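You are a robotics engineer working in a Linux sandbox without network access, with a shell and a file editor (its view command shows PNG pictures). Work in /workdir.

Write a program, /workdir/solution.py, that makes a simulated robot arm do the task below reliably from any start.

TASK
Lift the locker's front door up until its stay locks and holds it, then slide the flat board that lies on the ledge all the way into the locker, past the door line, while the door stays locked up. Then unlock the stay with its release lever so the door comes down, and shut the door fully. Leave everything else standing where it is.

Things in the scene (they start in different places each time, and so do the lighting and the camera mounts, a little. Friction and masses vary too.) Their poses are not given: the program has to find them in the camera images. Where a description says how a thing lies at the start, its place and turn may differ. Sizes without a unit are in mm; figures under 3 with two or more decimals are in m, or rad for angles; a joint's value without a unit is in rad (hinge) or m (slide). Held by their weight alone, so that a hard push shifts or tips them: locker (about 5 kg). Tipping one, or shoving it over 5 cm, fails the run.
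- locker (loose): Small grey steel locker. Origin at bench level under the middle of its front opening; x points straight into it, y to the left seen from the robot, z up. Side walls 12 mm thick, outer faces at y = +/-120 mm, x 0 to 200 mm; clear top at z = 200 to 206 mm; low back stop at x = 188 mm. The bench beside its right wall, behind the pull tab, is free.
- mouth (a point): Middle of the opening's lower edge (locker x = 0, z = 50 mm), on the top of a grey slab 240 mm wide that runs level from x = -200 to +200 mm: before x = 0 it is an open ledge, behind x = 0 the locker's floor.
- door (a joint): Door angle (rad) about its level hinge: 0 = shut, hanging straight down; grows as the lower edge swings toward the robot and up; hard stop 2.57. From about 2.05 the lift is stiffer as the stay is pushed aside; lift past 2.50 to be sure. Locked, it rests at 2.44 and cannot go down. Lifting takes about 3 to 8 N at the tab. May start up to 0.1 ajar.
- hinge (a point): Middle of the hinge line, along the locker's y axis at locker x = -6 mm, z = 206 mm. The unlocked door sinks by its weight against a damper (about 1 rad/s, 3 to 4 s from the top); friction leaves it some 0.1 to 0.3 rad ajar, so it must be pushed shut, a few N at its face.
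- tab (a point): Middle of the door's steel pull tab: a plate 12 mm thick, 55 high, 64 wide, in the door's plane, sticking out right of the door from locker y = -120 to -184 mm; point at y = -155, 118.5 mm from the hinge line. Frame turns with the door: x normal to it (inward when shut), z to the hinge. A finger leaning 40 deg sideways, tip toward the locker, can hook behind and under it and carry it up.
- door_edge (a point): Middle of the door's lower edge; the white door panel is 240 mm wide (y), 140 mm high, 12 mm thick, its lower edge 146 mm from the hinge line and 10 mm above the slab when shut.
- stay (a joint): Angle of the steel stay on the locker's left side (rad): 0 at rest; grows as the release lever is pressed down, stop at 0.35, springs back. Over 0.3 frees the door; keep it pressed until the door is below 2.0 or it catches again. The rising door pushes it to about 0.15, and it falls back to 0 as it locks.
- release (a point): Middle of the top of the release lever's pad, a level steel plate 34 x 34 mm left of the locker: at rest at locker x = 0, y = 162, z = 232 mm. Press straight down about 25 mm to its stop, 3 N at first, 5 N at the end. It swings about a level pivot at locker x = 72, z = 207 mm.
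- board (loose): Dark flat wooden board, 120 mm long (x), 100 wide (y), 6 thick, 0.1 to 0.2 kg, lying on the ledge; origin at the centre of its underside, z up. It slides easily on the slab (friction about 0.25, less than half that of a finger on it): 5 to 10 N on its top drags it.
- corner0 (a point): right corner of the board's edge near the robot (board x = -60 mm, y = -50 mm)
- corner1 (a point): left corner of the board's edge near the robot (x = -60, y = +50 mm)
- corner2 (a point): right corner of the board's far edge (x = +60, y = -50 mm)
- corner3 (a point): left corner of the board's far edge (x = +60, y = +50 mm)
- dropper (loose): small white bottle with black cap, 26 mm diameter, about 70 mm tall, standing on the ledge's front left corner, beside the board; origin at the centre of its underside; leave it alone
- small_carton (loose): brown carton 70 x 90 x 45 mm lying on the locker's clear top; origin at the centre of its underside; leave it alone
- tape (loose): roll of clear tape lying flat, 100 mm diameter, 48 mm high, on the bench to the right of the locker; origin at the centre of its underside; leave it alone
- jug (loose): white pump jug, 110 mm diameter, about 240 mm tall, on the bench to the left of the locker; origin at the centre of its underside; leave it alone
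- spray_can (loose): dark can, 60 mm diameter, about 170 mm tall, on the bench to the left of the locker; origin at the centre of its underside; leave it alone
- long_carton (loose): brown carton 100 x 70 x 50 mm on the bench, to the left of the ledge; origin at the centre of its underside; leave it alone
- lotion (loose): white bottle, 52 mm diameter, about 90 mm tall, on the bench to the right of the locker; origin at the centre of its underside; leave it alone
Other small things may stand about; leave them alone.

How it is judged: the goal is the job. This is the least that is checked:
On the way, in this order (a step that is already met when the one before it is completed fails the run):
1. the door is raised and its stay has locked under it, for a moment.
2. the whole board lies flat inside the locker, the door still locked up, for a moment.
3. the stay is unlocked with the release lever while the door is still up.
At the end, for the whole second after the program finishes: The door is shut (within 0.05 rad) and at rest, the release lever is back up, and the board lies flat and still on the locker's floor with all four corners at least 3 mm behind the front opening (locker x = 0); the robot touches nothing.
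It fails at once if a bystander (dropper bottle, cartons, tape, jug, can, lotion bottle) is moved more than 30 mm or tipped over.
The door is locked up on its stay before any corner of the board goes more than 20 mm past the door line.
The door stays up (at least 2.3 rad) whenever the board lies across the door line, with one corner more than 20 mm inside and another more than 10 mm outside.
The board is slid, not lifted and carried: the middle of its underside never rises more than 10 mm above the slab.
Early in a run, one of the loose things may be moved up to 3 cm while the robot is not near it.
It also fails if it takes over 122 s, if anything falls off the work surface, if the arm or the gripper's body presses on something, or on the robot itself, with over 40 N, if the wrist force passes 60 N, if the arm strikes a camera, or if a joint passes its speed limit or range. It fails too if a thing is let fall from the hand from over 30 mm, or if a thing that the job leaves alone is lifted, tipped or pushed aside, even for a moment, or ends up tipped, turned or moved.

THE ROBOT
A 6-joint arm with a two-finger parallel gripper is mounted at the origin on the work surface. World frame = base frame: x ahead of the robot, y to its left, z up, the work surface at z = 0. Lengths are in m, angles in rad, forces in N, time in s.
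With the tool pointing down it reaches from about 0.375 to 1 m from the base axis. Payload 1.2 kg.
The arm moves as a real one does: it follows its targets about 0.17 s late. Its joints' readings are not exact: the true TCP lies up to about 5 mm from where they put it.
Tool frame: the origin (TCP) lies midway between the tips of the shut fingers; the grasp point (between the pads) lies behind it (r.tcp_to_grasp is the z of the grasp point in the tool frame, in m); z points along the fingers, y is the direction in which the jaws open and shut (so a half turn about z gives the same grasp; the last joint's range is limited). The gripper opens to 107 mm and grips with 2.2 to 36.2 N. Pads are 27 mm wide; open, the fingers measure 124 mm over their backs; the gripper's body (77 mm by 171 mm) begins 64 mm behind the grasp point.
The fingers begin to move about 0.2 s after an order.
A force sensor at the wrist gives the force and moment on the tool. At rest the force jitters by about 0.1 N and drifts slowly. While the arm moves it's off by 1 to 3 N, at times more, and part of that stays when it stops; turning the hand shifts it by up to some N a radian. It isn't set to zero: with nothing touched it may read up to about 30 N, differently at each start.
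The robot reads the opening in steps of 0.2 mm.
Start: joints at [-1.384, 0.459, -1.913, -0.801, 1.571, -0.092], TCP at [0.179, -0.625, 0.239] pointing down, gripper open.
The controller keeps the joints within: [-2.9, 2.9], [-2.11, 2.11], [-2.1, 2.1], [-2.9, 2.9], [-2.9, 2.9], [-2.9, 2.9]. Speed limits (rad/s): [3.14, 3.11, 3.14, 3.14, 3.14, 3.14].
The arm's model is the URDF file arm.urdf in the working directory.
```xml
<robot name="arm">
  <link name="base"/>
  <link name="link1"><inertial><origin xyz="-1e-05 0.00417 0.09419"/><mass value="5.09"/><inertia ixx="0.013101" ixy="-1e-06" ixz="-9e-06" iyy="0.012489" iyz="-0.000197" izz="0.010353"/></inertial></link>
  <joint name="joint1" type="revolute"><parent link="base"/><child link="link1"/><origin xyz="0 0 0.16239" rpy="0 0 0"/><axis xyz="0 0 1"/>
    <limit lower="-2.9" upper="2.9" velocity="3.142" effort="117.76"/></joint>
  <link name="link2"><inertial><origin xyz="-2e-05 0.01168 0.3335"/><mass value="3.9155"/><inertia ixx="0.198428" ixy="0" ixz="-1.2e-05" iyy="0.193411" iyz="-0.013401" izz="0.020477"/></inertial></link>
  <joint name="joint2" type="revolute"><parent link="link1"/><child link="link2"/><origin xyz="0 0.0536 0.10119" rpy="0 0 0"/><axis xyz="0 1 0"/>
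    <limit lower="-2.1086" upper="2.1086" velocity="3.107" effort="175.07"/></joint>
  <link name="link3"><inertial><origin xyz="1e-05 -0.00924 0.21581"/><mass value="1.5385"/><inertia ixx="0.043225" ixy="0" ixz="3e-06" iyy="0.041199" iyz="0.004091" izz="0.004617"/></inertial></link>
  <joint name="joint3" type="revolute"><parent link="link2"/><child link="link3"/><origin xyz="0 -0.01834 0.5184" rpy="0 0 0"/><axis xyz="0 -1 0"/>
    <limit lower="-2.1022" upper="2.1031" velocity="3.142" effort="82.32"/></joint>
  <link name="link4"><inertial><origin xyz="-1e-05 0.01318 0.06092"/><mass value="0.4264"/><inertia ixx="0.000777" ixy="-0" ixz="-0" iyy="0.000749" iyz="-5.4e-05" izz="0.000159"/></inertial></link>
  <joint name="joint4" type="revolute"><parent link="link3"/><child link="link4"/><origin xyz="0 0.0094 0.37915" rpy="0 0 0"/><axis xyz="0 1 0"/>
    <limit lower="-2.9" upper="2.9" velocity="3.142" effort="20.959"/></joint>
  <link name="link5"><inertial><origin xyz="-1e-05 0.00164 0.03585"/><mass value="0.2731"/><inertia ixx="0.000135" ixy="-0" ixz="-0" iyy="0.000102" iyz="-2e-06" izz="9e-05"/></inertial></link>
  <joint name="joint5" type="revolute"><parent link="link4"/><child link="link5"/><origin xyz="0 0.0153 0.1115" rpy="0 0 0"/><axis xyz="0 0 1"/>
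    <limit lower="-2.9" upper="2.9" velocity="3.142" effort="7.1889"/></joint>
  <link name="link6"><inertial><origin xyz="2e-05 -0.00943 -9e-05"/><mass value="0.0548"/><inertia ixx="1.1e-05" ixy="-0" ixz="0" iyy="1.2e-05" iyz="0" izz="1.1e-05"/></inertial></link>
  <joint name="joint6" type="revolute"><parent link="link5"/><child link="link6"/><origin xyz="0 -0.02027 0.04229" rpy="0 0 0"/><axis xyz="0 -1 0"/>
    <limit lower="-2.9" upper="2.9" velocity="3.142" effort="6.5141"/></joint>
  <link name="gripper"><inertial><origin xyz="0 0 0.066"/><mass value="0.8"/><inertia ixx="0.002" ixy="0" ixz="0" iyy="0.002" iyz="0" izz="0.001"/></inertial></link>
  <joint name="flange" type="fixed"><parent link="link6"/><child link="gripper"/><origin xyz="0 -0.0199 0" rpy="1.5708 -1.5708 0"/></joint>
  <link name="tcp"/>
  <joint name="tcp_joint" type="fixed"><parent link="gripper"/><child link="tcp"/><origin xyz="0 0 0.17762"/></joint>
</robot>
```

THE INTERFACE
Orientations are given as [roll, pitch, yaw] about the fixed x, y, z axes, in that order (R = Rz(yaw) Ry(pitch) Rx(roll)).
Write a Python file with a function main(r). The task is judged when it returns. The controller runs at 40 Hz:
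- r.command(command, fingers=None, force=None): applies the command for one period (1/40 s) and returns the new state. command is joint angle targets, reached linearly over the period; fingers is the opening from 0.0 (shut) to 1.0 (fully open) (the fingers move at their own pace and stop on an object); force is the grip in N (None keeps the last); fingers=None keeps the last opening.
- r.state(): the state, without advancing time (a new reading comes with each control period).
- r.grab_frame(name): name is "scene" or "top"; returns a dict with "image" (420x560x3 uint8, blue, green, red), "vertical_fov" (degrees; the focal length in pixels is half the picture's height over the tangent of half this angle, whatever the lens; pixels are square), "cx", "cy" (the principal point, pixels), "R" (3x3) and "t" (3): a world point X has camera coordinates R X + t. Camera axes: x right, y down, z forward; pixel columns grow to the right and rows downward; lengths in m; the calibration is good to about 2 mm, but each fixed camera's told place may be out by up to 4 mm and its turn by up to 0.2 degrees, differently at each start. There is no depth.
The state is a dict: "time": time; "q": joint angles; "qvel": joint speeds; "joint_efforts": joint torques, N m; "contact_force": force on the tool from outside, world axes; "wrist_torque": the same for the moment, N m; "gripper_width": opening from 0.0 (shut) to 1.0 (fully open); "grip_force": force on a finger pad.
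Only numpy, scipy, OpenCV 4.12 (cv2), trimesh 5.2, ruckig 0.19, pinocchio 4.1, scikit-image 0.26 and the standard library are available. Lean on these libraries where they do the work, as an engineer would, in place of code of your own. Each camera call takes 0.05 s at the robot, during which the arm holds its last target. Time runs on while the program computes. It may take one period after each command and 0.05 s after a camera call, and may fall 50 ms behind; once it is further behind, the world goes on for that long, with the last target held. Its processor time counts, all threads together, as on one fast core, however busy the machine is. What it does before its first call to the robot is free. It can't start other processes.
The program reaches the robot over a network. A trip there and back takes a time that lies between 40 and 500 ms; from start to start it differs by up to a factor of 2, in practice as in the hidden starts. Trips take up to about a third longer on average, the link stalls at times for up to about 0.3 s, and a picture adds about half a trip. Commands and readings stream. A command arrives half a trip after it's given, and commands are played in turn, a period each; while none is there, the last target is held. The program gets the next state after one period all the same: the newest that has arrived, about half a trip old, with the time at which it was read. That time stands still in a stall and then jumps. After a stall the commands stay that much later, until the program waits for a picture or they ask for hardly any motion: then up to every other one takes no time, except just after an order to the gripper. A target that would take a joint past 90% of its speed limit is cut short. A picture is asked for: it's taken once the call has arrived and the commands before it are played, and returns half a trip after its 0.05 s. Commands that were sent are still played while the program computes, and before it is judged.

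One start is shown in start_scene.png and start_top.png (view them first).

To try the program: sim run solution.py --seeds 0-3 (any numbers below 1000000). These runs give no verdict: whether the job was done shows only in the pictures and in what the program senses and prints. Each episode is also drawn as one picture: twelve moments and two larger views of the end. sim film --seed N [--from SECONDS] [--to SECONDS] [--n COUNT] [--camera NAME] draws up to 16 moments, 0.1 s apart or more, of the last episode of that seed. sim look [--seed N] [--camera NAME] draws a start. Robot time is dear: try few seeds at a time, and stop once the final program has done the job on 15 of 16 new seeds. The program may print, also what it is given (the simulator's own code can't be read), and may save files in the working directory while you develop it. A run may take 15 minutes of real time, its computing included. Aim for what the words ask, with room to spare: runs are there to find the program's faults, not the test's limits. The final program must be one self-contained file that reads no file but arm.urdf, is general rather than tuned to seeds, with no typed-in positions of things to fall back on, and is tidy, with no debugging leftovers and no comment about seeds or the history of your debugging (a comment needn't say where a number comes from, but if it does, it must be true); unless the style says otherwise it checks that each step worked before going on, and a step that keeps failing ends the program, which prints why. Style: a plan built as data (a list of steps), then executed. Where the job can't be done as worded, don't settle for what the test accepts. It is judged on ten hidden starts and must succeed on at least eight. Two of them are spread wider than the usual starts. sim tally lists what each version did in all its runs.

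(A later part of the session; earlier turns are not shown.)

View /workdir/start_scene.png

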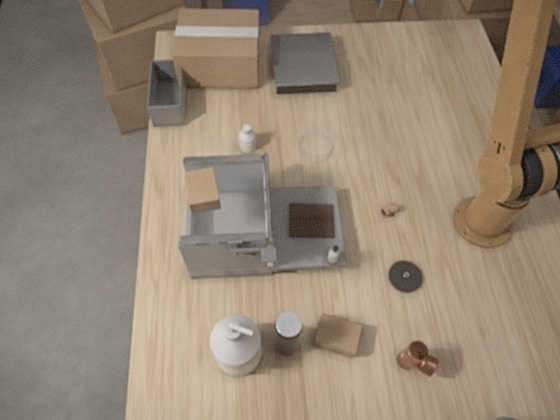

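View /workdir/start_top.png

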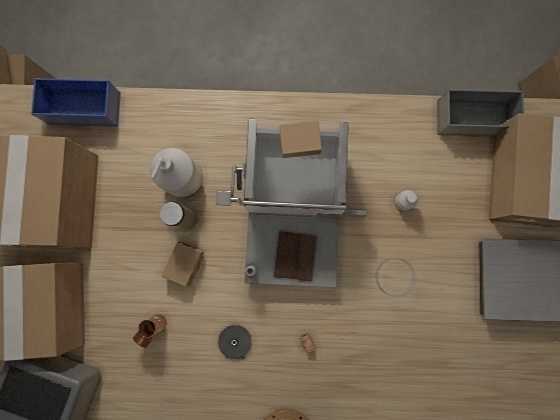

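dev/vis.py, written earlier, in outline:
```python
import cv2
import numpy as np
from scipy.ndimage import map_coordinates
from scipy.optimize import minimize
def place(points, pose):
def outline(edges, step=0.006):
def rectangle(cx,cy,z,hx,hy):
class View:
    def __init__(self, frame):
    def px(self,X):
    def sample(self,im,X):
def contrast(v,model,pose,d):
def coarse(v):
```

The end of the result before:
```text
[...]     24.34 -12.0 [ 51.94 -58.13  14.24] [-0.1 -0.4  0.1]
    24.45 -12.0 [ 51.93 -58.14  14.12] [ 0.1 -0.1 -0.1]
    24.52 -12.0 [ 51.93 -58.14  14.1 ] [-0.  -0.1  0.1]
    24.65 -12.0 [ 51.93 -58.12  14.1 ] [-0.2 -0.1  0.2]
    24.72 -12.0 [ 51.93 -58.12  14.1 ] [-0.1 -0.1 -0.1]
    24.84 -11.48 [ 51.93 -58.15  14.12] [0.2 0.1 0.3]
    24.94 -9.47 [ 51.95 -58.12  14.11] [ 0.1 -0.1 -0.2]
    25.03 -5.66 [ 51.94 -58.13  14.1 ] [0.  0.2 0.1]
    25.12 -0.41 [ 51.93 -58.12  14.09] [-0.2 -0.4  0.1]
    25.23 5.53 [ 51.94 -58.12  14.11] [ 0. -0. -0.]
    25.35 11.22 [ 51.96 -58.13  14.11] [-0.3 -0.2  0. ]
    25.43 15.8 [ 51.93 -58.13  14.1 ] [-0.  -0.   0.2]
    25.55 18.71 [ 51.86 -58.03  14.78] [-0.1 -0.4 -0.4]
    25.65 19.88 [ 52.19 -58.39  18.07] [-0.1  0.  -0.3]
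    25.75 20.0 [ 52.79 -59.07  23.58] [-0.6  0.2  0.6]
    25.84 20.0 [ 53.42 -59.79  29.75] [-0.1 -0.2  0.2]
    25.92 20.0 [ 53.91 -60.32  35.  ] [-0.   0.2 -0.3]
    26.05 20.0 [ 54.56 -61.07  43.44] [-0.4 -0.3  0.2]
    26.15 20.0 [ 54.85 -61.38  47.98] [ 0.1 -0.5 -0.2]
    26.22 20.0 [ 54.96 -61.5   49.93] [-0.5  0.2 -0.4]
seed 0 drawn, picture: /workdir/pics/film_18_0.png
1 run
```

```bash
cd /workdir; cat > dev/v2.py <<'E'
import pickle,cv2,numpy as np
log,fr=pickle.load(open('/workdir/data/probe.pkl','rb'))
print(log[-1])
cv2.imwrite('/workdir/pics/z.png',cv2.resize(np.vstack([np.hstack([f[n]['image'] for n in f]) for s,f in fr]),None,fx=1.6,fy=1.6,interpolation=cv2.INTER_CUBIC))
E
python3 dev/v2.py
```

View /workdir/pics/z.png

View /workdir/pics/film_18_0.png

```text
(array([-0.84156957,  0.82366122, -2.24098021, -1.49361474,  1.57096922,
       -0.14156957]), {'time': 26.2833, 'q': array([-0.84157305,  0.82579571, -2.09905149, -1.49624264,  1.57099261,
       -0.14152631]), 'qvel': array([ 0.00029567, -0.02382421,  0.00060678,  0.0256606 ,  0.0009945 ,
       -0.00081901]), 'joint_efforts': array([ -1.06484886, -25.11422773, -33.26517063,  -1.76679733,
         0.08178905,   0.08604514]), 'contact_force': array([  3.92078279,  14.00912707, -24.50941143]), 'wrist_torque': array([0.48229168, 0.17698769, 0.14544923]), 'grip_force': 0.0, 'gripper_width': 0.004627201198950918})
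```

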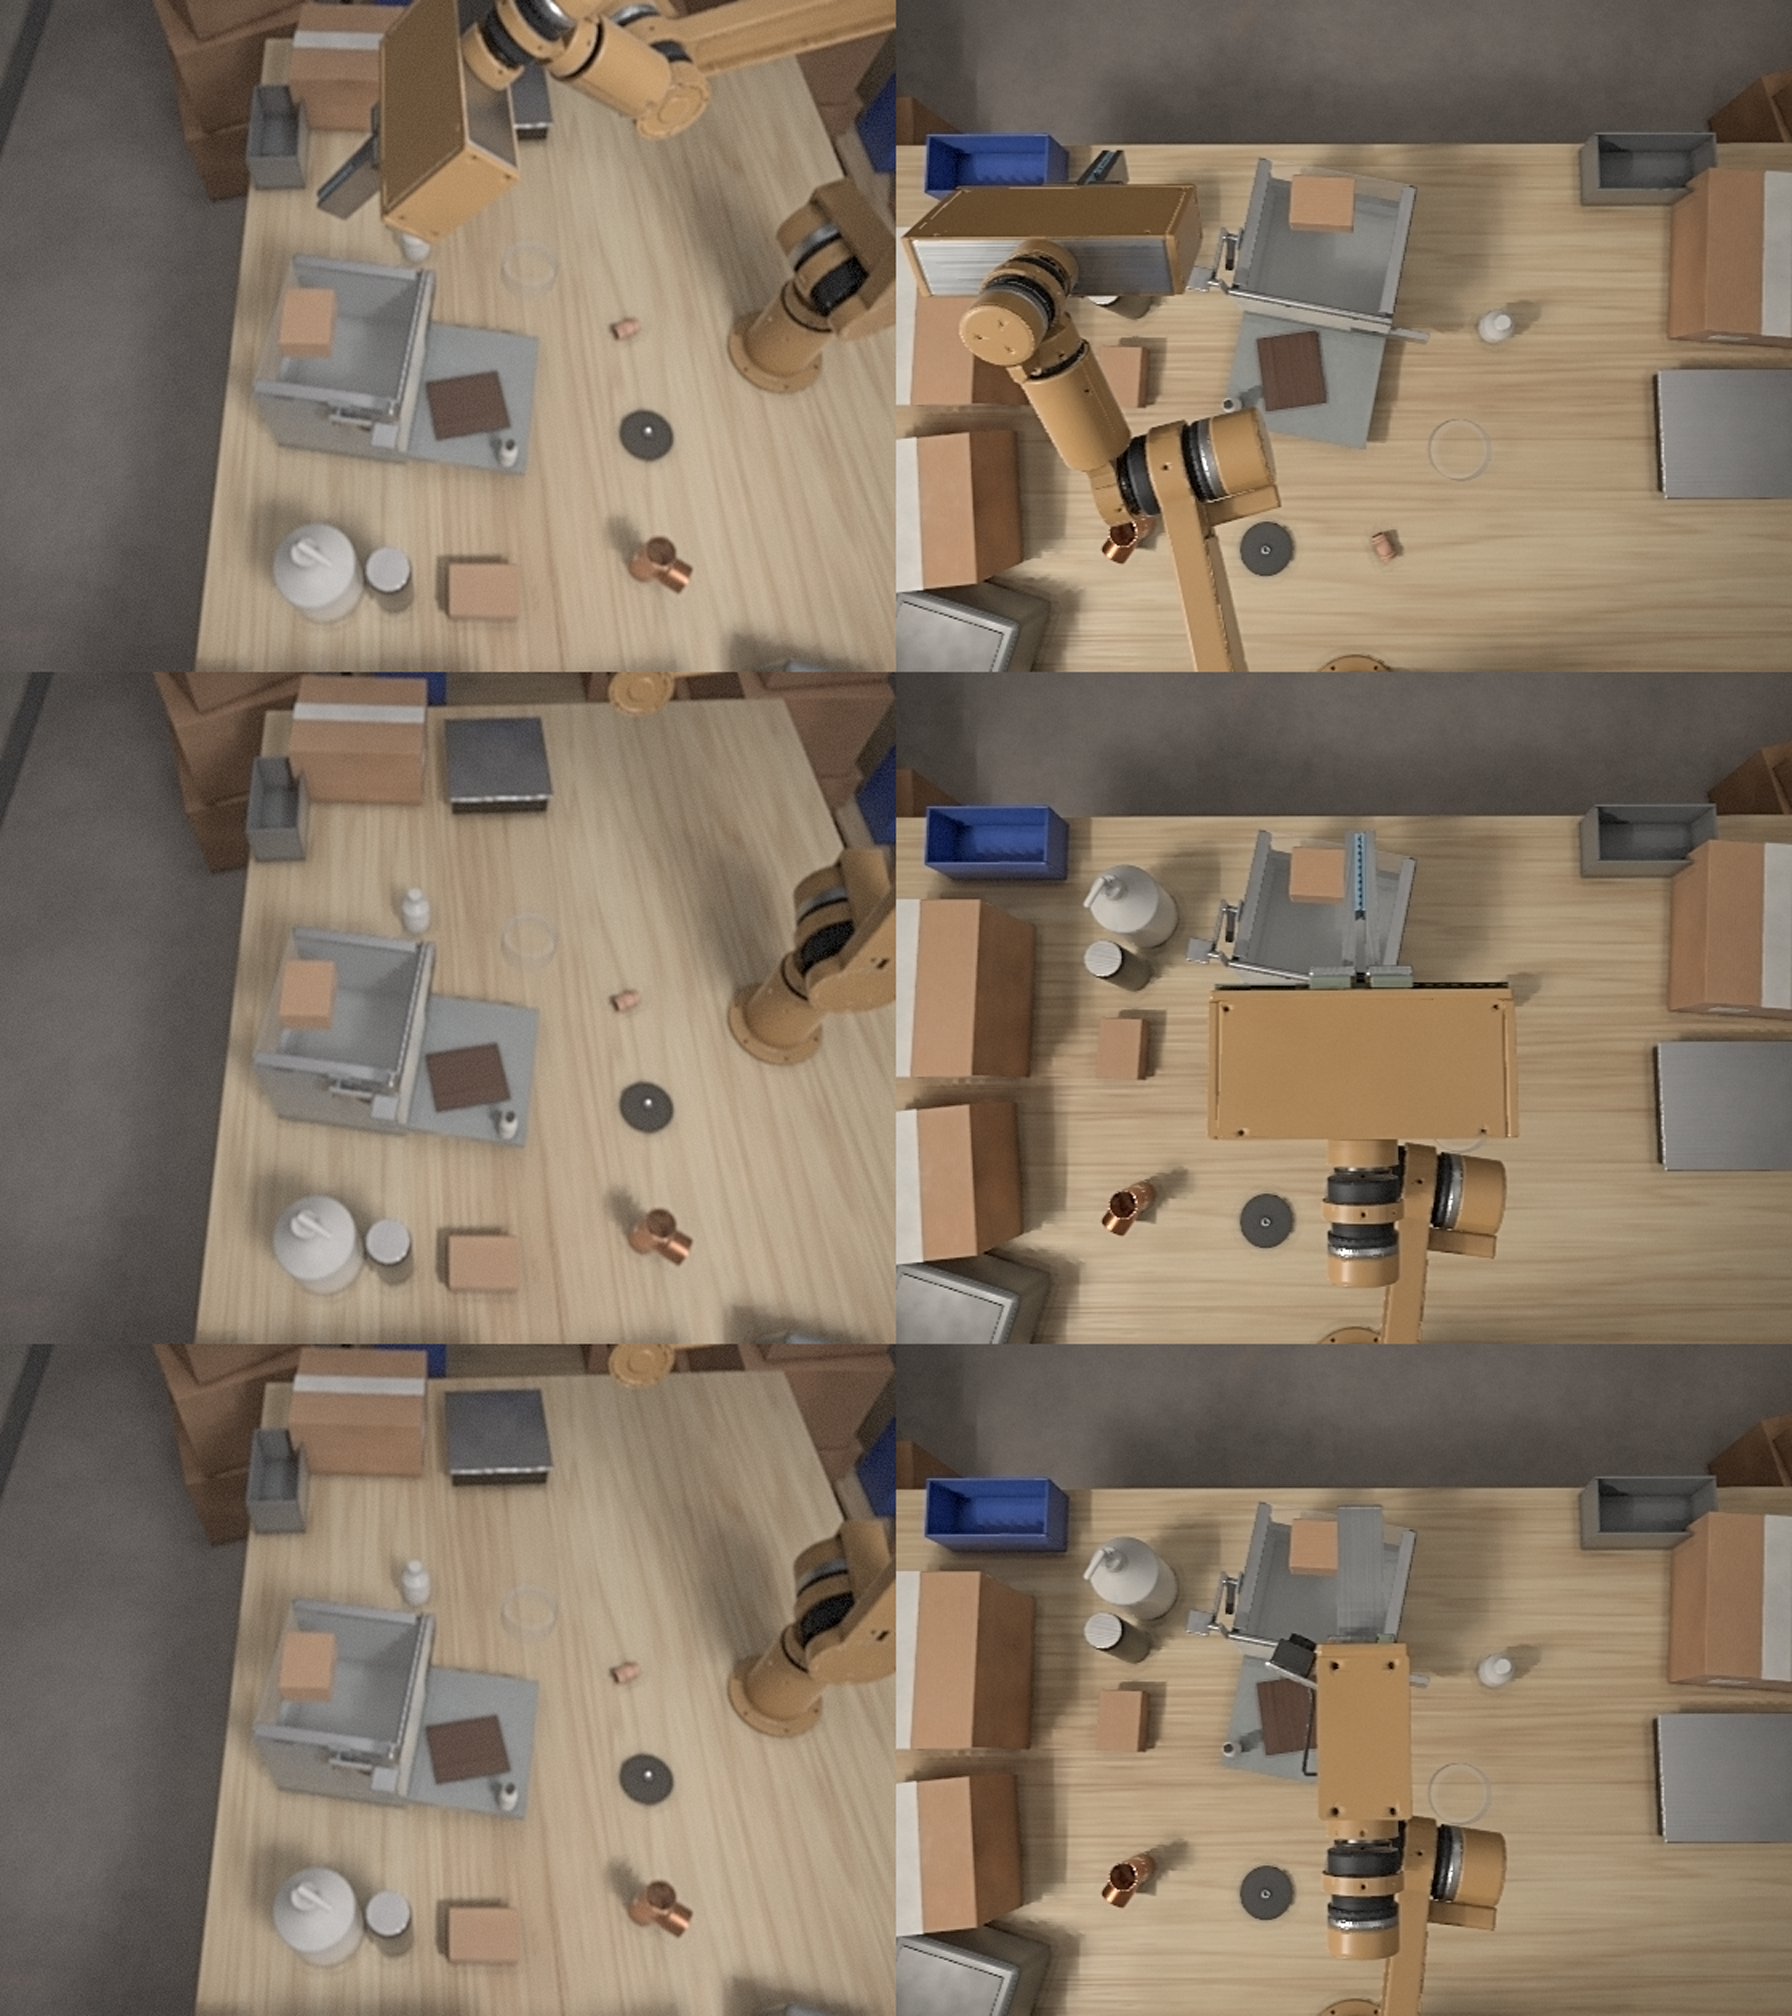

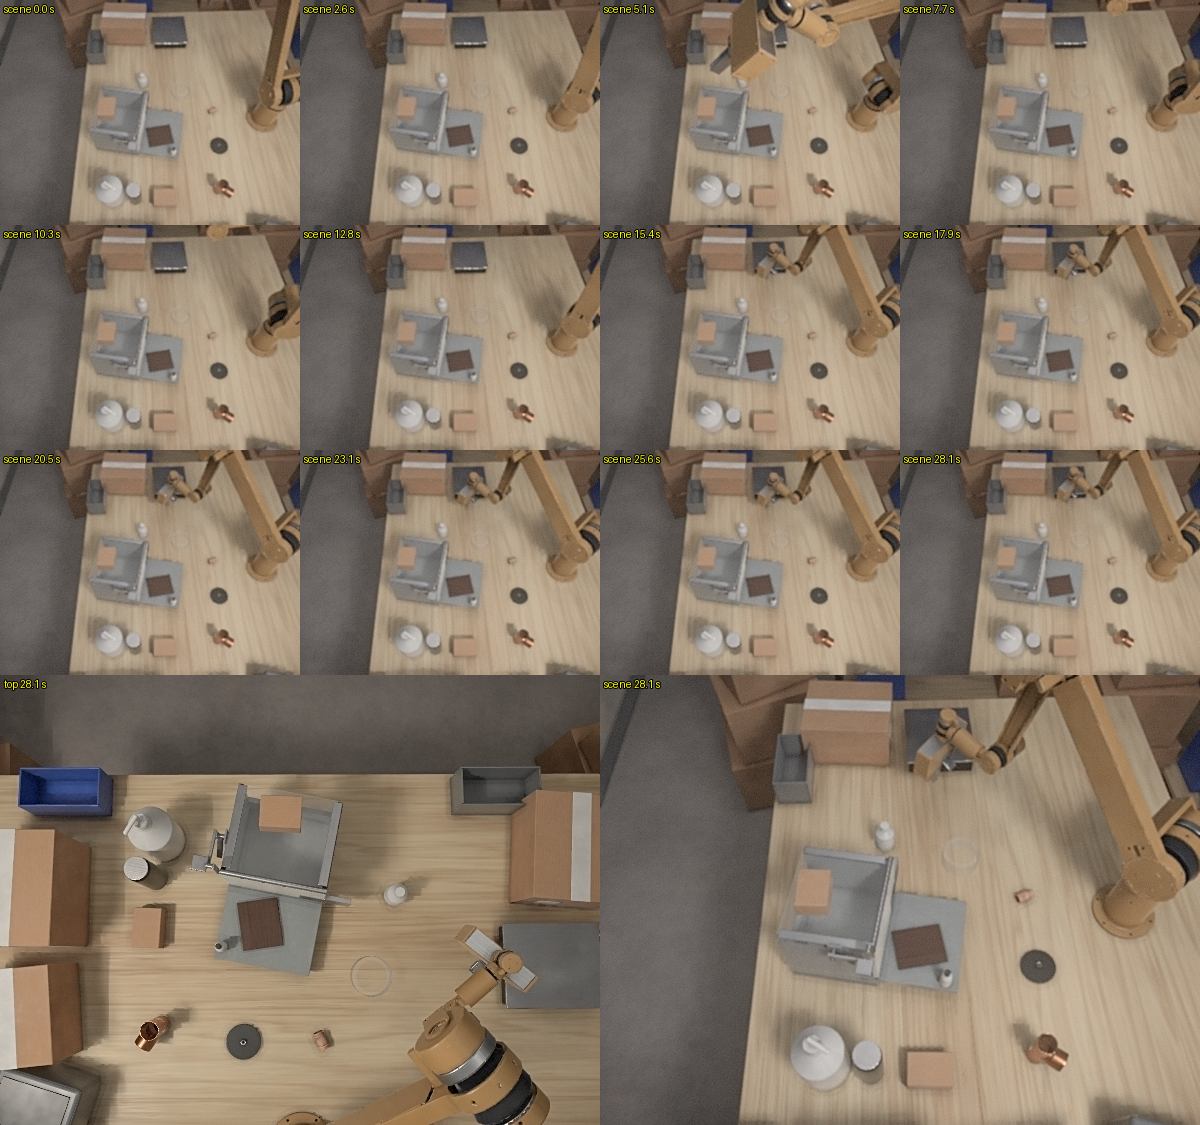

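```bash
cd /workdir; cat > dev/model.py <<'E'
import numpy as np, pinocchio as pin
m=pin.buildModelFromUrdf('/workdir/arm.urdf'); d=m.createData(); F=m.getFrameId('tcp')
def fk(q):
    pin.framesForwardKinematics(m,d,q); return d.oMf[F].translation.copy(),d.oMf[F].rotation.copy()
def boxpts(lo,hi,st=.012):
    g=np.stack(np.meshgrid(*[np.linspace(a,b,max(2,int((b-a)/st)+2)) for a,b in zip(lo,hi)],indexing='ij'),-1).reshape(-1,3)
    k=(np.isclose(g,lo)|np.isclose(g,hi)).sum(1); g=g[k>=1]
    return np.c_[g,np.zeros(len(g))]
def cap(a,b,r,st=.012):
    n=int(np.linalg.norm(np.subtract(a,b))/st)+2
    return np.c_[np.linspace(a,b,n),np.full(n,r)]
PARTS={'finger':('tcp',boxpts((-.0135,-.008,-.075),(.0135,.008,0))),
 'body':('tcp',boxpts((-.023,-.0855,-.16),(.023,.0855,-.075),.02)),
 'cam':('tcp',boxpts((-.056,-.022,-.105),(-.023,.022,-.068))),
 'wrist':('tcp',cap((0,0,-.16),(0,0,-.25),.024)),
 'l4':('link4',cap((0,.0153,0),(0,.0153,.15),.026)),
 'j4':('link4',cap((0,.015,0),(0,-.06,0),.031)),
 'fore':('link3',cap((0,-.005,0),(0,-.005,.37),.026,.02)),
 'upper':('link2',cap((0,.03,0),(0,.03,.52),.05,.04))}
def spheres(q):
    pin.framesForwardKinematics(m,d,q); o={}
    for k,(f,P) in PARTS.items():
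        M=d.oMf[m.getFrameId(f)]; o[k]=np.c_[P[:,:3]@M.rotation.T+M.translation,P[:,3]]
    return o
if __name__=='__main__':
    import pickle,cv2
    from vis import View
    log,fr=pickle.load(open('/workdir/data/probe.pkl','rb')); ims=[]
    for i,n in [(0,'scene'),(0,'top'),(1,'top'),(2,'top')]:
        s,f=fr[i]; v=View(f[n]); im=cv2.resize(v.image,None,fx=2,fy=2,interpolation=cv2.INTER_CUBIC)
        for k,S in spheres(s['q']).items():
            uv=v.px(S[:,:3]); z=(S[:,:3]@v.R.T+v.t)[:,2]
            if S[0,3]==0: cv2.polylines(im,[cv2.convexHull((uv*2).astype(np.int32))],True,(0,255,0),1)
            else:
                mk=np.zeros(im.shape[:2],np.uint8)
                for u,r,zz in zip(uv,S[:,3],z): cv2.circle(mk,tuple((u*2).astype(int)),int(2*r*v.f/zz),255,-1)
                cv2.drawContours(im,cv2.findContours(mk,0,1)[0],-1,(0,0,255),1)
        ims.append(im)
    cv2.imwrite('/workdir/pics/z.png',np.vstack([np.hstack(ims[:2]),np.hstack(ims[2:])]))
E
python3 dev/model.py
```

View /workdir/pics/z.png

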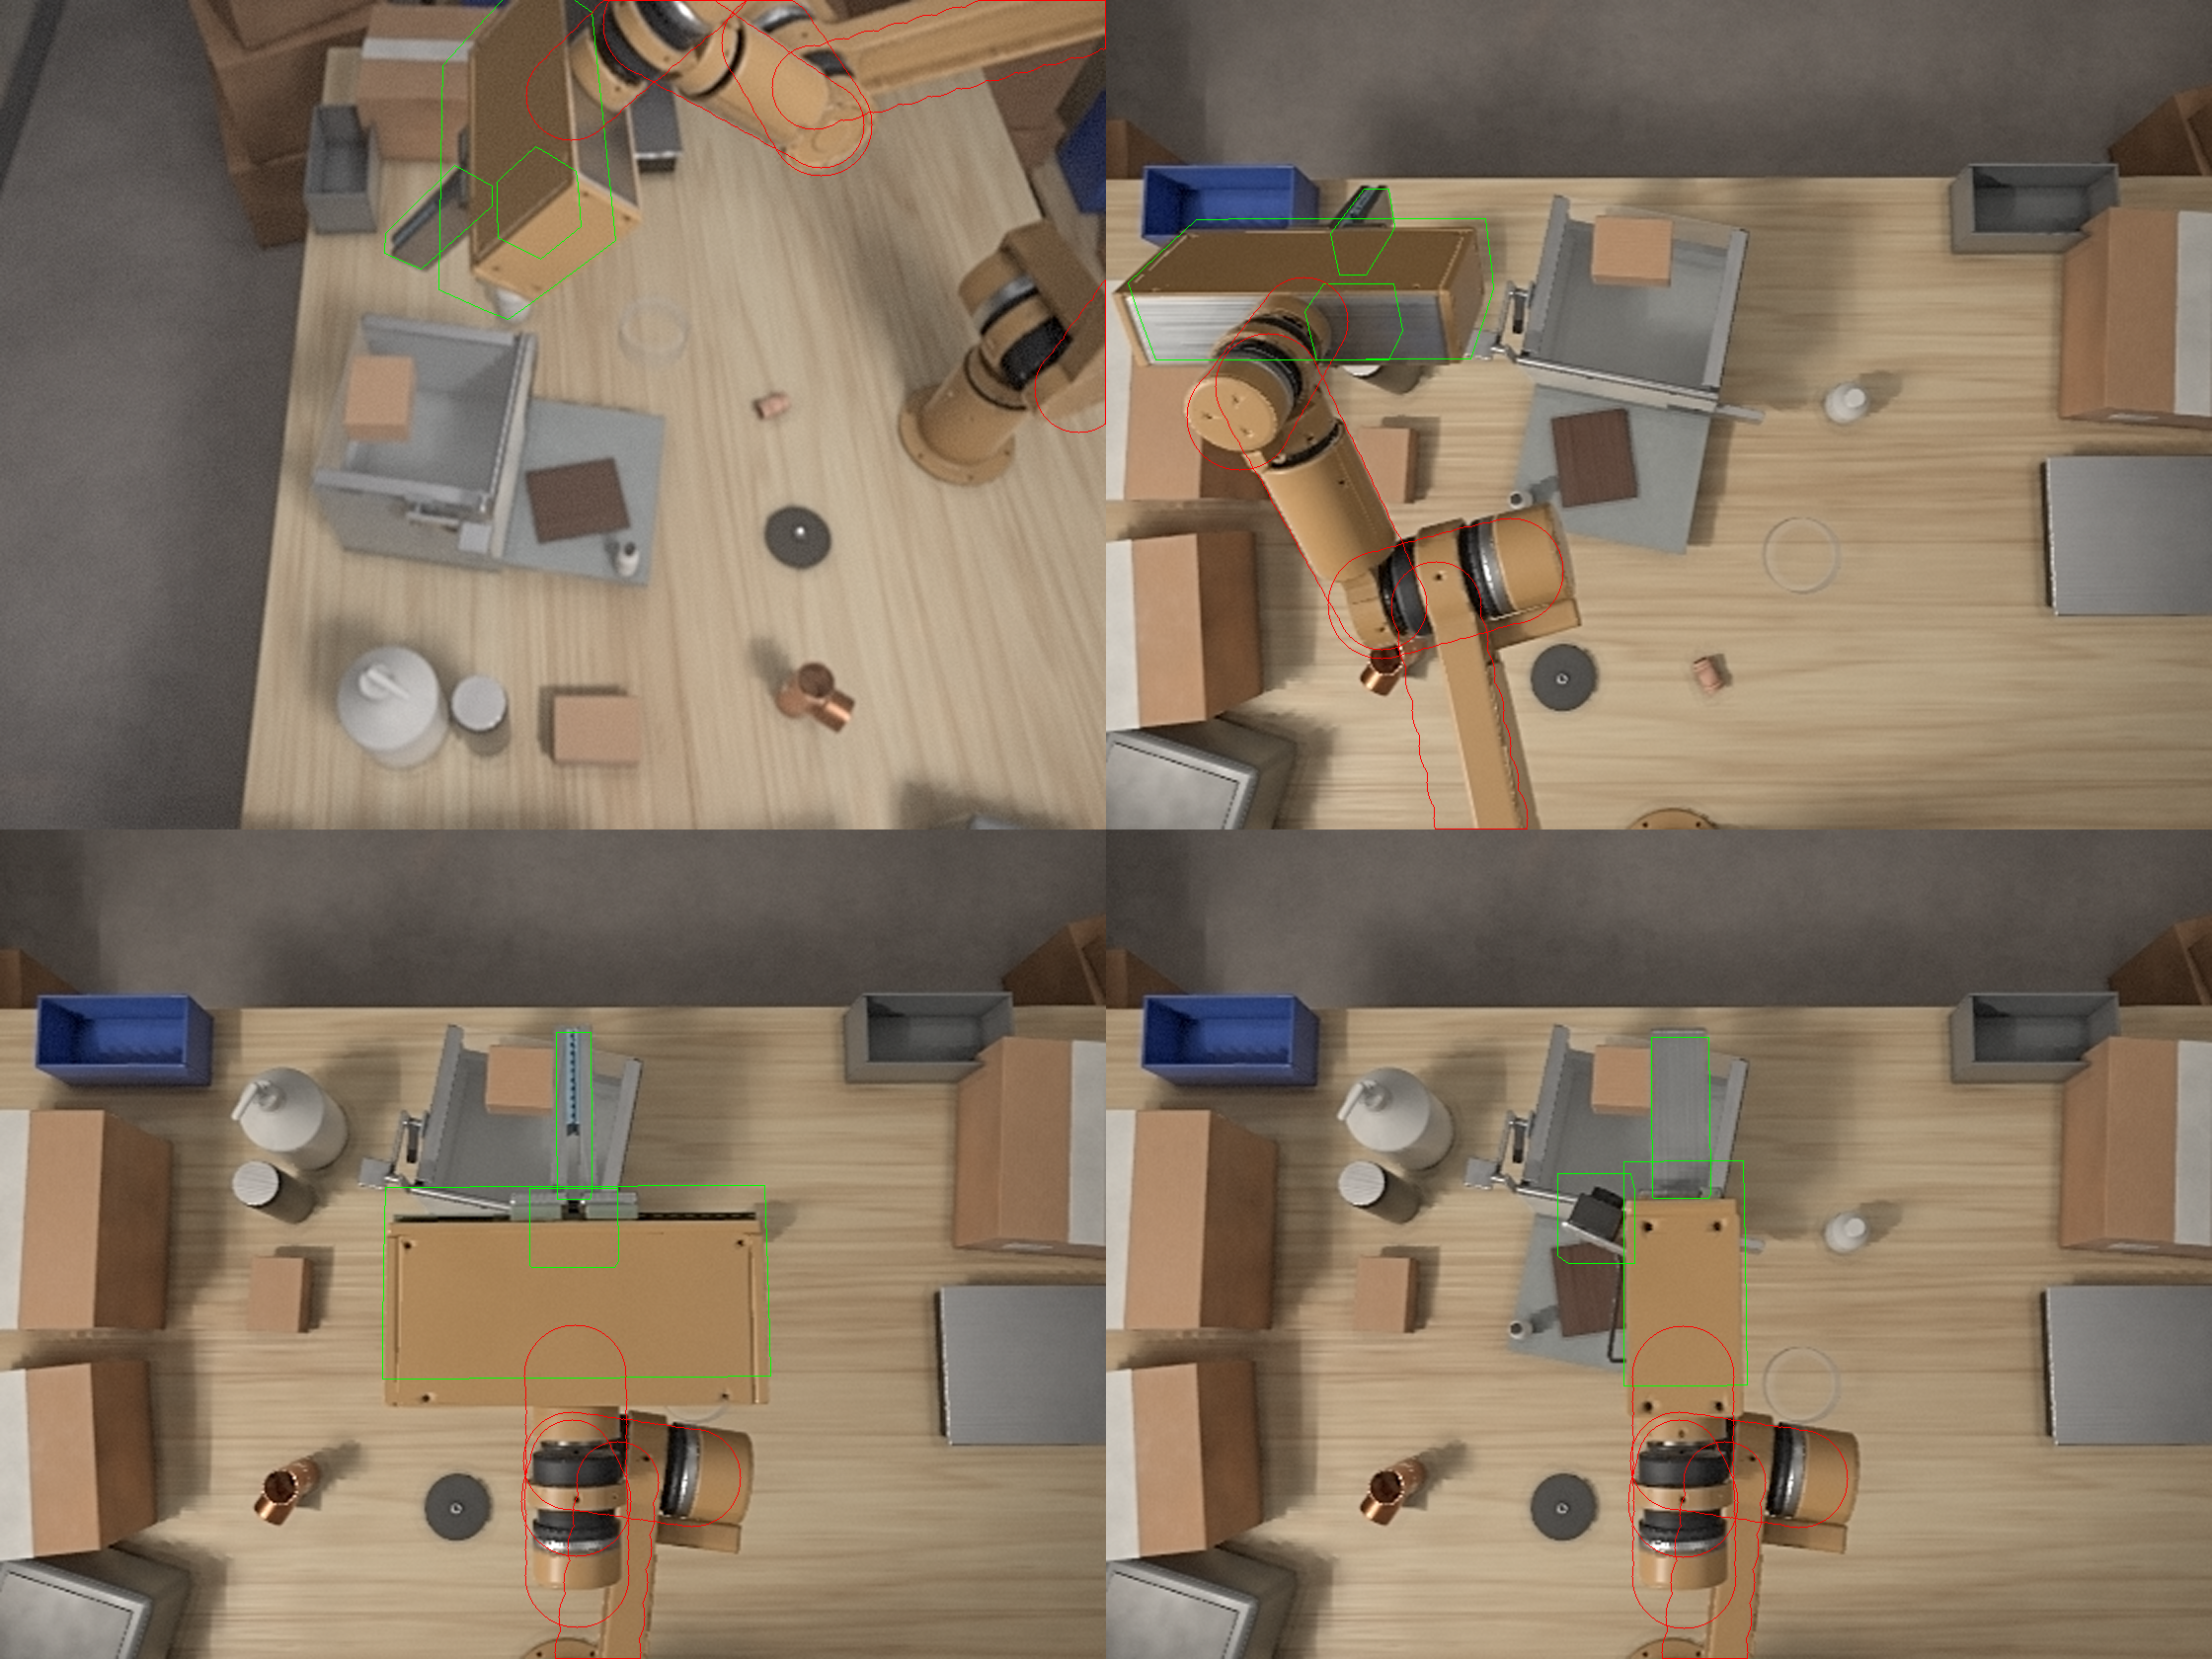

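```bash
cd /workdir; python3 - <<'E'
s=open('dev/model.py').read()
a=s.index("PARTS=");b=s.index("def spheres")
s=s[:a]+'''PARTS={'finger':('tcp',boxpts((-.0135,-.008,-.075),(.0135,.008,0))),
 'body':('tcp',boxpts((-.023,-.0855,-.175),(.023,.0855,-.078),.02)),
 'cam':('tcp',boxpts((-.054,-.03,-.11),(-.023,.03,-.075),.02)),
 'wrist':('tcp',cap((0,0,-.18),(0,0,-.245),.026)),
 'l4':('link4',cap((0,.0153,0),(0,.0153,.15),.027)),
 'j4':('link4',cap((0,.015,0),(0,-.075,0),.034)),
 'fore':('link3',cap((0,-.012,0),(0,-.012,.37),.026,.02)),
 'upper':('link2',cap((0,.03,0),(0,.03,.52),.05,.04))}
LIM=np.array([2.9,2.1,2.1,2.9,2.9,2.9])
def wrap(a): return (a+np.pi)%(2*np.pi)-np.pi
def ik(p,R,flip):
    u=R[:,2]; W=p-.21779*u
    rho=np.hypot(*W[:2]); q1=np.arctan2(W[1],W[0])-np.arcsin(.05996/rho)
    e=np.array([np.cos(q1),np.sin(q1),0]); n=np.array([-e[1],e[0],0])
    w=flip*np.cross(u,n); w/=np.linalg.norm(w)
    J=W-.15379*w; r=J@e; z=J[2]-.26358
    c=(r*r+z*z-.5184**2-.37915**2)/(2*.5184*.37915)
    if abs(c)>1: return None
    b=np.arccos(c); q2=np.arctan2(r,z)-np.arctan2(.37915*np.sin(b),.5184+.37915*np.cos(b))
    q4=wrap(np.arctan2(w@e,w[2])-q2-b)
    x4=np.cross(n,w); q5=np.arctan2(u@x4,-u@n)
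    q=np.array([q1,q2,-b,q4,q5,0]); R0=fk(q)[1]; D=R0.T@R; q[5]=np.arctan2(D[1,0],D[0,0])
    return q
def sdbox(P,lo,hi):
    c=(np.add(lo,hi))/2; h=(np.subtract(hi,lo))/2; q=np.abs(P-c)-h
    return np.linalg.norm(np.maximum(q,0),axis=1)+np.minimum(q.max(1),0)
def sdcyl(P,x,y,r,z0,z1):
    a=np.hypot(P[:,0]-x,P[:,1]-y)-r; b=np.abs(P[:,2]-(z0+z1)/2)-(z1-z0)/2
    return np.hypot(np.maximum(a,0),np.maximum(b,0))+np.minimum(np.maximum(a,b),0)
def Rz(a): return np.array([[np.cos(a),-np.sin(a),0],[np.sin(a),np.cos(a),0],[0,0,1]])
def env(P,th):
    D=P-[-.006,0,.206]; Q=np.c_[D[:,0]*np.cos(th)-D[:,2]*np.sin(th),D[:,1],D[:,0]*np.sin(th)+D[:,2]*np.cos(th)]
    return {'slab':sdbox(P,(-.2,-.12,0),(.2,.12,.05)),'wallR':sdbox(P,(0,-.12,0),(.2,-.108,.206)),'wallL':sdbox(P,(0,.108,0),(.2,.12,.206)),
     'top':sdbox(P,(-.012,-.12,.2),(.2,.12,.212)),'door':sdbox(Q,(-.006,-.12,-.146),(.006,.12,0)),'tab':sdbox(Q,(-.006,-.184,-.146),(.006,-.12,-.091)),
     'pad':sdbox(P,(-.03,.12,.17),(.08,.18,.232)),'dropper':sdcyl(P,-.172,.098,.022,.05,.122),'bench':P[:,2],
     'tape':sdcyl(P,-.16,-.27,.08,0,.048),'lotion':sdcyl(P,.04,-.29,.06,0,.095),'jug':sdcyl(P,.08,.33,.09,0,.245),'can':sdcyl(P,-.03,.32,.06,0,.175),'carton':sdbox(P,(.09,-.11,.2),(.2,.11,.252))}
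def clear(q,L,th,skip=()):
    S=spheres(q); names=np.concatenate([[k]*len(v) for k,v in S.items()]); A=np.vstack(list(S.values()))
    P=(A[:,:3]-[L[0],L[1],0])@Rz(L[2]); out=[]
    for k,v in env(P,th).items():
        v=v-A[:,3]
        for a,b in skip:
            if b==k: v[names==a]=9
        i=v.argmin(); out.append((round(v[i]*1000,1),str(names[i]),k))
    H=np.vstack([S['body'],S['cam'],S['wrist']]); Fo=np.vstack([S['fore'],S['upper']])
    v=(np.linalg.norm(H[:,None,:3]-Fo[None,:,:3],axis=2)-H[:,3:]-Fo[:,3]); out.append((round(v.min()*1000,1),'hand','self'))
    return sorted(out)
'''+s[b:]
open('dev/model.py','w').write(s)
E
cat > dev/search.py <<'E'
from model import *
from scipy.spatial.transform import Rotation as Ro
import itertools
q=np.array([.3,.5,-1.5,2,-1.2,.4]); p,R=fk(q); print(ik(p,R,1),ik(p,R,-1))
def Rt(tilt,az,roll): return Rz(az)@Ro.from_euler('y',-tilt).as_matrix()@np.diag([1,-1,-1.])@Rz(roll)
for L in [(.62,.0,0),(.6,.12,-.19),(.6,-.1,.19),(.6,.12,.19),(.6,-.12,-.19)]:
    res=[]
    for tilt,az,roll,yt,fl in itertools.product(range(30,81,5),range(-60,61,15),range(0,360,30),(-.05,0,.05),(1,-1)):
        R=Rt(*np.radians([tilt,az,roll])); 
        C=np.array([[a*.0135,b*.006,0] for a in (-1,1) for b in (-1,1)])@R.T
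        p=np.array([.015,yt,.052])-C[C[:,2].argmin()]*[1,0,1]
        q=ik(Rz(L[2])@p+[L[0],L[1],0],Rz(L[2])@R,fl)
        if q is None or (np.abs(q[:5])>LIM[:5]-.02).any(): continue
        c=clear(q,L,2.44,[('finger','slab')]); res.append((c[0][0],tilt,az,roll,yt,fl,np.round(q,2),c[:3]))
    res.sort(key=lambda r:-r[0]); print(L)
    for r in res[:7]: print(*r)
E
time python3 dev/search.py | sed 's/np.float64//g'
```

```text
[ 0.30000027  0.49127293 -2.33949028 -1.97235425  1.19999644 -2.74159188] [ 0.30000027  0.5000006  -1.49999952  2.0000015  -1.19999644  0.40000077]
(0.62, 0.0, 0)
13.0 75 -15 180 -0.05 -1 [-0.13  0.78 -2.07  0.56 -1.44  0.03] [((13.0), 'body', 'slab'), ((23.8), 'j4', 'door'), ((27.3), 'body', 'dropper')]
13.0 75 15 180 -0.05 -1 [-0.37  0.79 -2.02  0.64 -2.18 -0.19] [((13.0), 'body', 'slab'), ((23.7), 'j4', 'tab'), ((23.8), 'j4', 'door')]
13.0 75 15 180 0 -1 [-0.26  0.78 -2.06  0.6  -2.08 -0.15] [((13.0), 'body', 'slab'), ((24.1), 'j4', 'door'), ((29.0), 'body', 'wallR')]
7.0 70 0 180 -0.05 -1 [-0.25  0.76 -2.03  0.71 -1.81 -0.09] [((7.0), 'j4', 'door'), ((17.2), 'j4', 'tab'), ((19.8), 'body', 'slab')]
6.9 75 45 180 -0.05 -1 [-0.5   0.97 -1.62  1.32 -2.76 -0.73] [((6.9), 'cam', 'wallR'), ((13.0), 'body', 'slab'), ((43.2), 'body', 'lotion')]
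6.2 80 15 180 -0.05 -1 [-0.38  0.81 -2.08  0.47 -2.2  -0.13] [((6.2), 'body', 'slab'), ((29.6), 'body', 'tape'), ((39.6), 'body', 'wallR')]
6.2 80 30 180 -0.05 -1 [-0.46  0.85 -1.95  0.66 -2.54 -0.26] [((6.2), 'body', 'slab'), ((25.8), 'body', 'tape'), ((26.4), 'body', 'wallR')]
(0.6, 0.12, -0.19)
6.2 80 -15 180 -0.05 -1 [ 0.23  0.82 -2.06  0.49 -0.9   0.14] [((6.2), 'body', 'slab'), ((16.7), 'j4', 'door'), ((25.0), 'body', 'dropper')]
3.8 55 -30 330 0.05 -1 [ 0.41  1.   -1.38  1.78 -0.74 -2.79] [((3.8), 'j4', 'pad'), ((6.5), 'cam', 'slab'), ((11.4), 'body', 'wallL')]
3.8 60 45 60 -0.05 -1 [-0.22  0.81 -1.84  1.2  -2.25 -2.58] [((3.8), 'body', 'wallR'), ((4.0), 'cam', 'slab'), ((6.3), 'l4', 'tab')]
2.2 60 -45 0 0.05 1 [ 0.46  1.06 -2.06 -1.79  0.54  1.3 ] [((2.2), 'j4', 'dropper'), ((3.2), 'body', 'wallL'), ((4.4), 'cam', 'slab')]
1.5 55 -30 0 0.05 -1 [ 0.41  1.   -1.39  1.78 -0.74 -2.26] [((1.5), 'body', 'wallL'), ((2.2), 'j4', 'pad'), ((11.8), 'cam', 'slab')]
0.8 80 60 180 -0.05 -1 [-0.33  0.87 -1.91  0.8  -2.72 -0.4 ] [((0.8), 'cam', 'wallR'), ((2.0), 'body', 'lotion'), ((6.2), 'body', 'slab')]
0.4 55 -45 300 0.05 1 [ 0.43  1.03 -2.05 -1.74  0.63  0.24] [((0.4), 'body', 'wallL'), ((4.1), 'j4', 'dropper'), ((4.6), 'body', 'pad')]
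(0.6, -0.1, 0.19)
15.3 70 30 180 -0.05 -1 [-0.65  1.05 -1.45  1.69 -2.74 -1.01] [((15.3), 'cam', 'wallR'), ((19.8), 'body', 'slab'), ((31.5), 'fore', 'tab')]
13.0 75 -15 180 -0.05 -1 [-0.44  0.78 -2.06  0.58 -1.92 -0.1 ] [((13.0), 'body', 'slab'), ((27.3), 'body', 'dropper'), ((28.5), 'j4', 'door')]
13.0 75 0 180 -0.05 -1 [-0.55  0.81 -1.97  0.71 -2.28 -0.23] [((13.0), 'body', 'slab'), ((33.8), 'j4', 'door'), ((42.1), 'j4', 'tab')]
13.0 75 15 180 -0.05 -1 [-0.62  0.88 -1.8   0.97 -2.58 -0.44] [((13.0), 'body', 'slab'), ((26.3), 'j4', 'tab'), ((34.8), 'cam', 'wallR')]
13.0 75 15 180 0 -1 [-0.54  0.84 -1.91  0.85 -2.52 -0.38] [((13.0), 'body', 'slab'), ((24.9), 'j4', 'door'), ((28.2), 'j4', 'tab')]
13.0 75 30 180 -0.05 -1 [-0.66  1.05 -1.49  1.54 -2.81 -0.91] [((13.0), 'body', 'slab'), ((20.8), 'cam', 'wallR'), ((39.4), 'fore', 'tab')]
12.3 70 0 180 -0.05 -1 [-0.54  0.8  -1.91  0.88 -2.24 -0.29] [((12.3), 'j4', 'door'), ((18.7), 'j4', 'tab'), ((19.8), 'body', 'slab')]
(0.6, 0.12, 0.19)
13.0 75 15 180 -0.05 -1 [-0.18  0.79 -2.05  0.62 -2.18 -0.19] [((13.0), 'body', 'slab'), ((23.7), 'j4', 'tab'), ((23.8), 'j4', 'door')]
7.0 70 0 180 -0.05 -1 [-0.06  0.75 -2.05  0.69 -1.8  -0.09] [((7.0), 'j4', 'door'), ((17.0), 'j4', 'tab'), ((19.8), 'body', 'slab')]
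6.9 75 45 180 -0.05 -1 [-0.31  0.96 -1.65  1.3  -2.76 -0.73] [((6.9), 'cam', 'wallR'), ((13.0), 'body', 'slab'), ((43.2), 'body', 'lotion')]
6.2 80 30 180 -0.05 -1 [-0.27  0.84 -1.97  0.64 -2.53 -0.26] [((6.2), 'body', 'slab'), ((25.8), 'body', 'tape'), ((26.4), 'body', 'wallR')]
6.2 80 30 180 0 -1 [-0.17  0.83 -2.03  0.56 -2.44 -0.21] [((6.2), 'body', 'slab'), ((6.3), 'body', 'wallR'), ((28.0), 'j4', 'door')]
6.2 80 30 180 0.05 -1 [-0.06  0.82 -2.06  0.51 -2.33 -0.17] [((6.2), 'body', 'slab'), ((27.1), 'body', 'dropper'), ((28.5), 'fore', 'door')]
6.2 80 45 180 -0.05 -1 [-0.32  0.94 -1.72  1.06 -2.82 -0.56] [((6.2), 'body', 'slab'), ((12.0), 'cam', 'wallR'), ((26.6), 'wrist', 'tape')]
(0.6, -0.12, -0.19)
13.0 75 15 180 -0.05 -1 [-0.58  0.79 -2.04  0.63 -2.19 -0.19] [((13.0), 'body', 'slab'), ((23.7), 'j4', 'tab'), ((23.8), 'j4', 'door')]
13.0 75 15 180 0 -1 [-0.47  0.78 -2.08  0.59 -2.09 -0.15] [((13.0), 'body', 'slab'), ((24.0), 'j4', 'door'), ((29.0), 'body', 'wallR')]
7.1 70 0 180 -0.05 -1 [-0.46  0.76 -2.05  0.7  -1.82 -0.09] [((7.1), 'j4', 'door'), ((17.6), 'j4', 'tab'), ((19.8), 'body', 'slab')]
6.9 75 45 180 -0.05 -1 [-0.71  0.98 -1.63  1.34 -2.77 -0.76] [((6.9), 'cam', 'wallR'), ((13.0), 'body', 'slab'), ((43.2), 'body', 'lotion')]
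6.2 80 30 180 -0.05 -1 [-0.67  0.85 -1.96  0.65 -2.55 -0.27] [((6.2), 'body', 'slab'), ((25.8), 'body', 'tape'), ((26.3), 'j4', 'tab')]
6.2 80 30 180 0 -1 [-0.57  0.83 -2.02  0.57 -2.46 -0.22] [((6.2), 'body', 'slab'), ((6.3), 'body', 'wallR'), ((27.7), 'j4', 'tab')]
6.2 80 30 180 0.05 -1 [-0.46  0.82 -2.06  0.51 -2.35 -0.18] [((6.2), 'body', 'slab'), ((27.1), 'body', 'dropper'), ((28.9), 'fore', 'door')]

real	0m23.684s
user	0m24.167s
sys	0m0.086s
```

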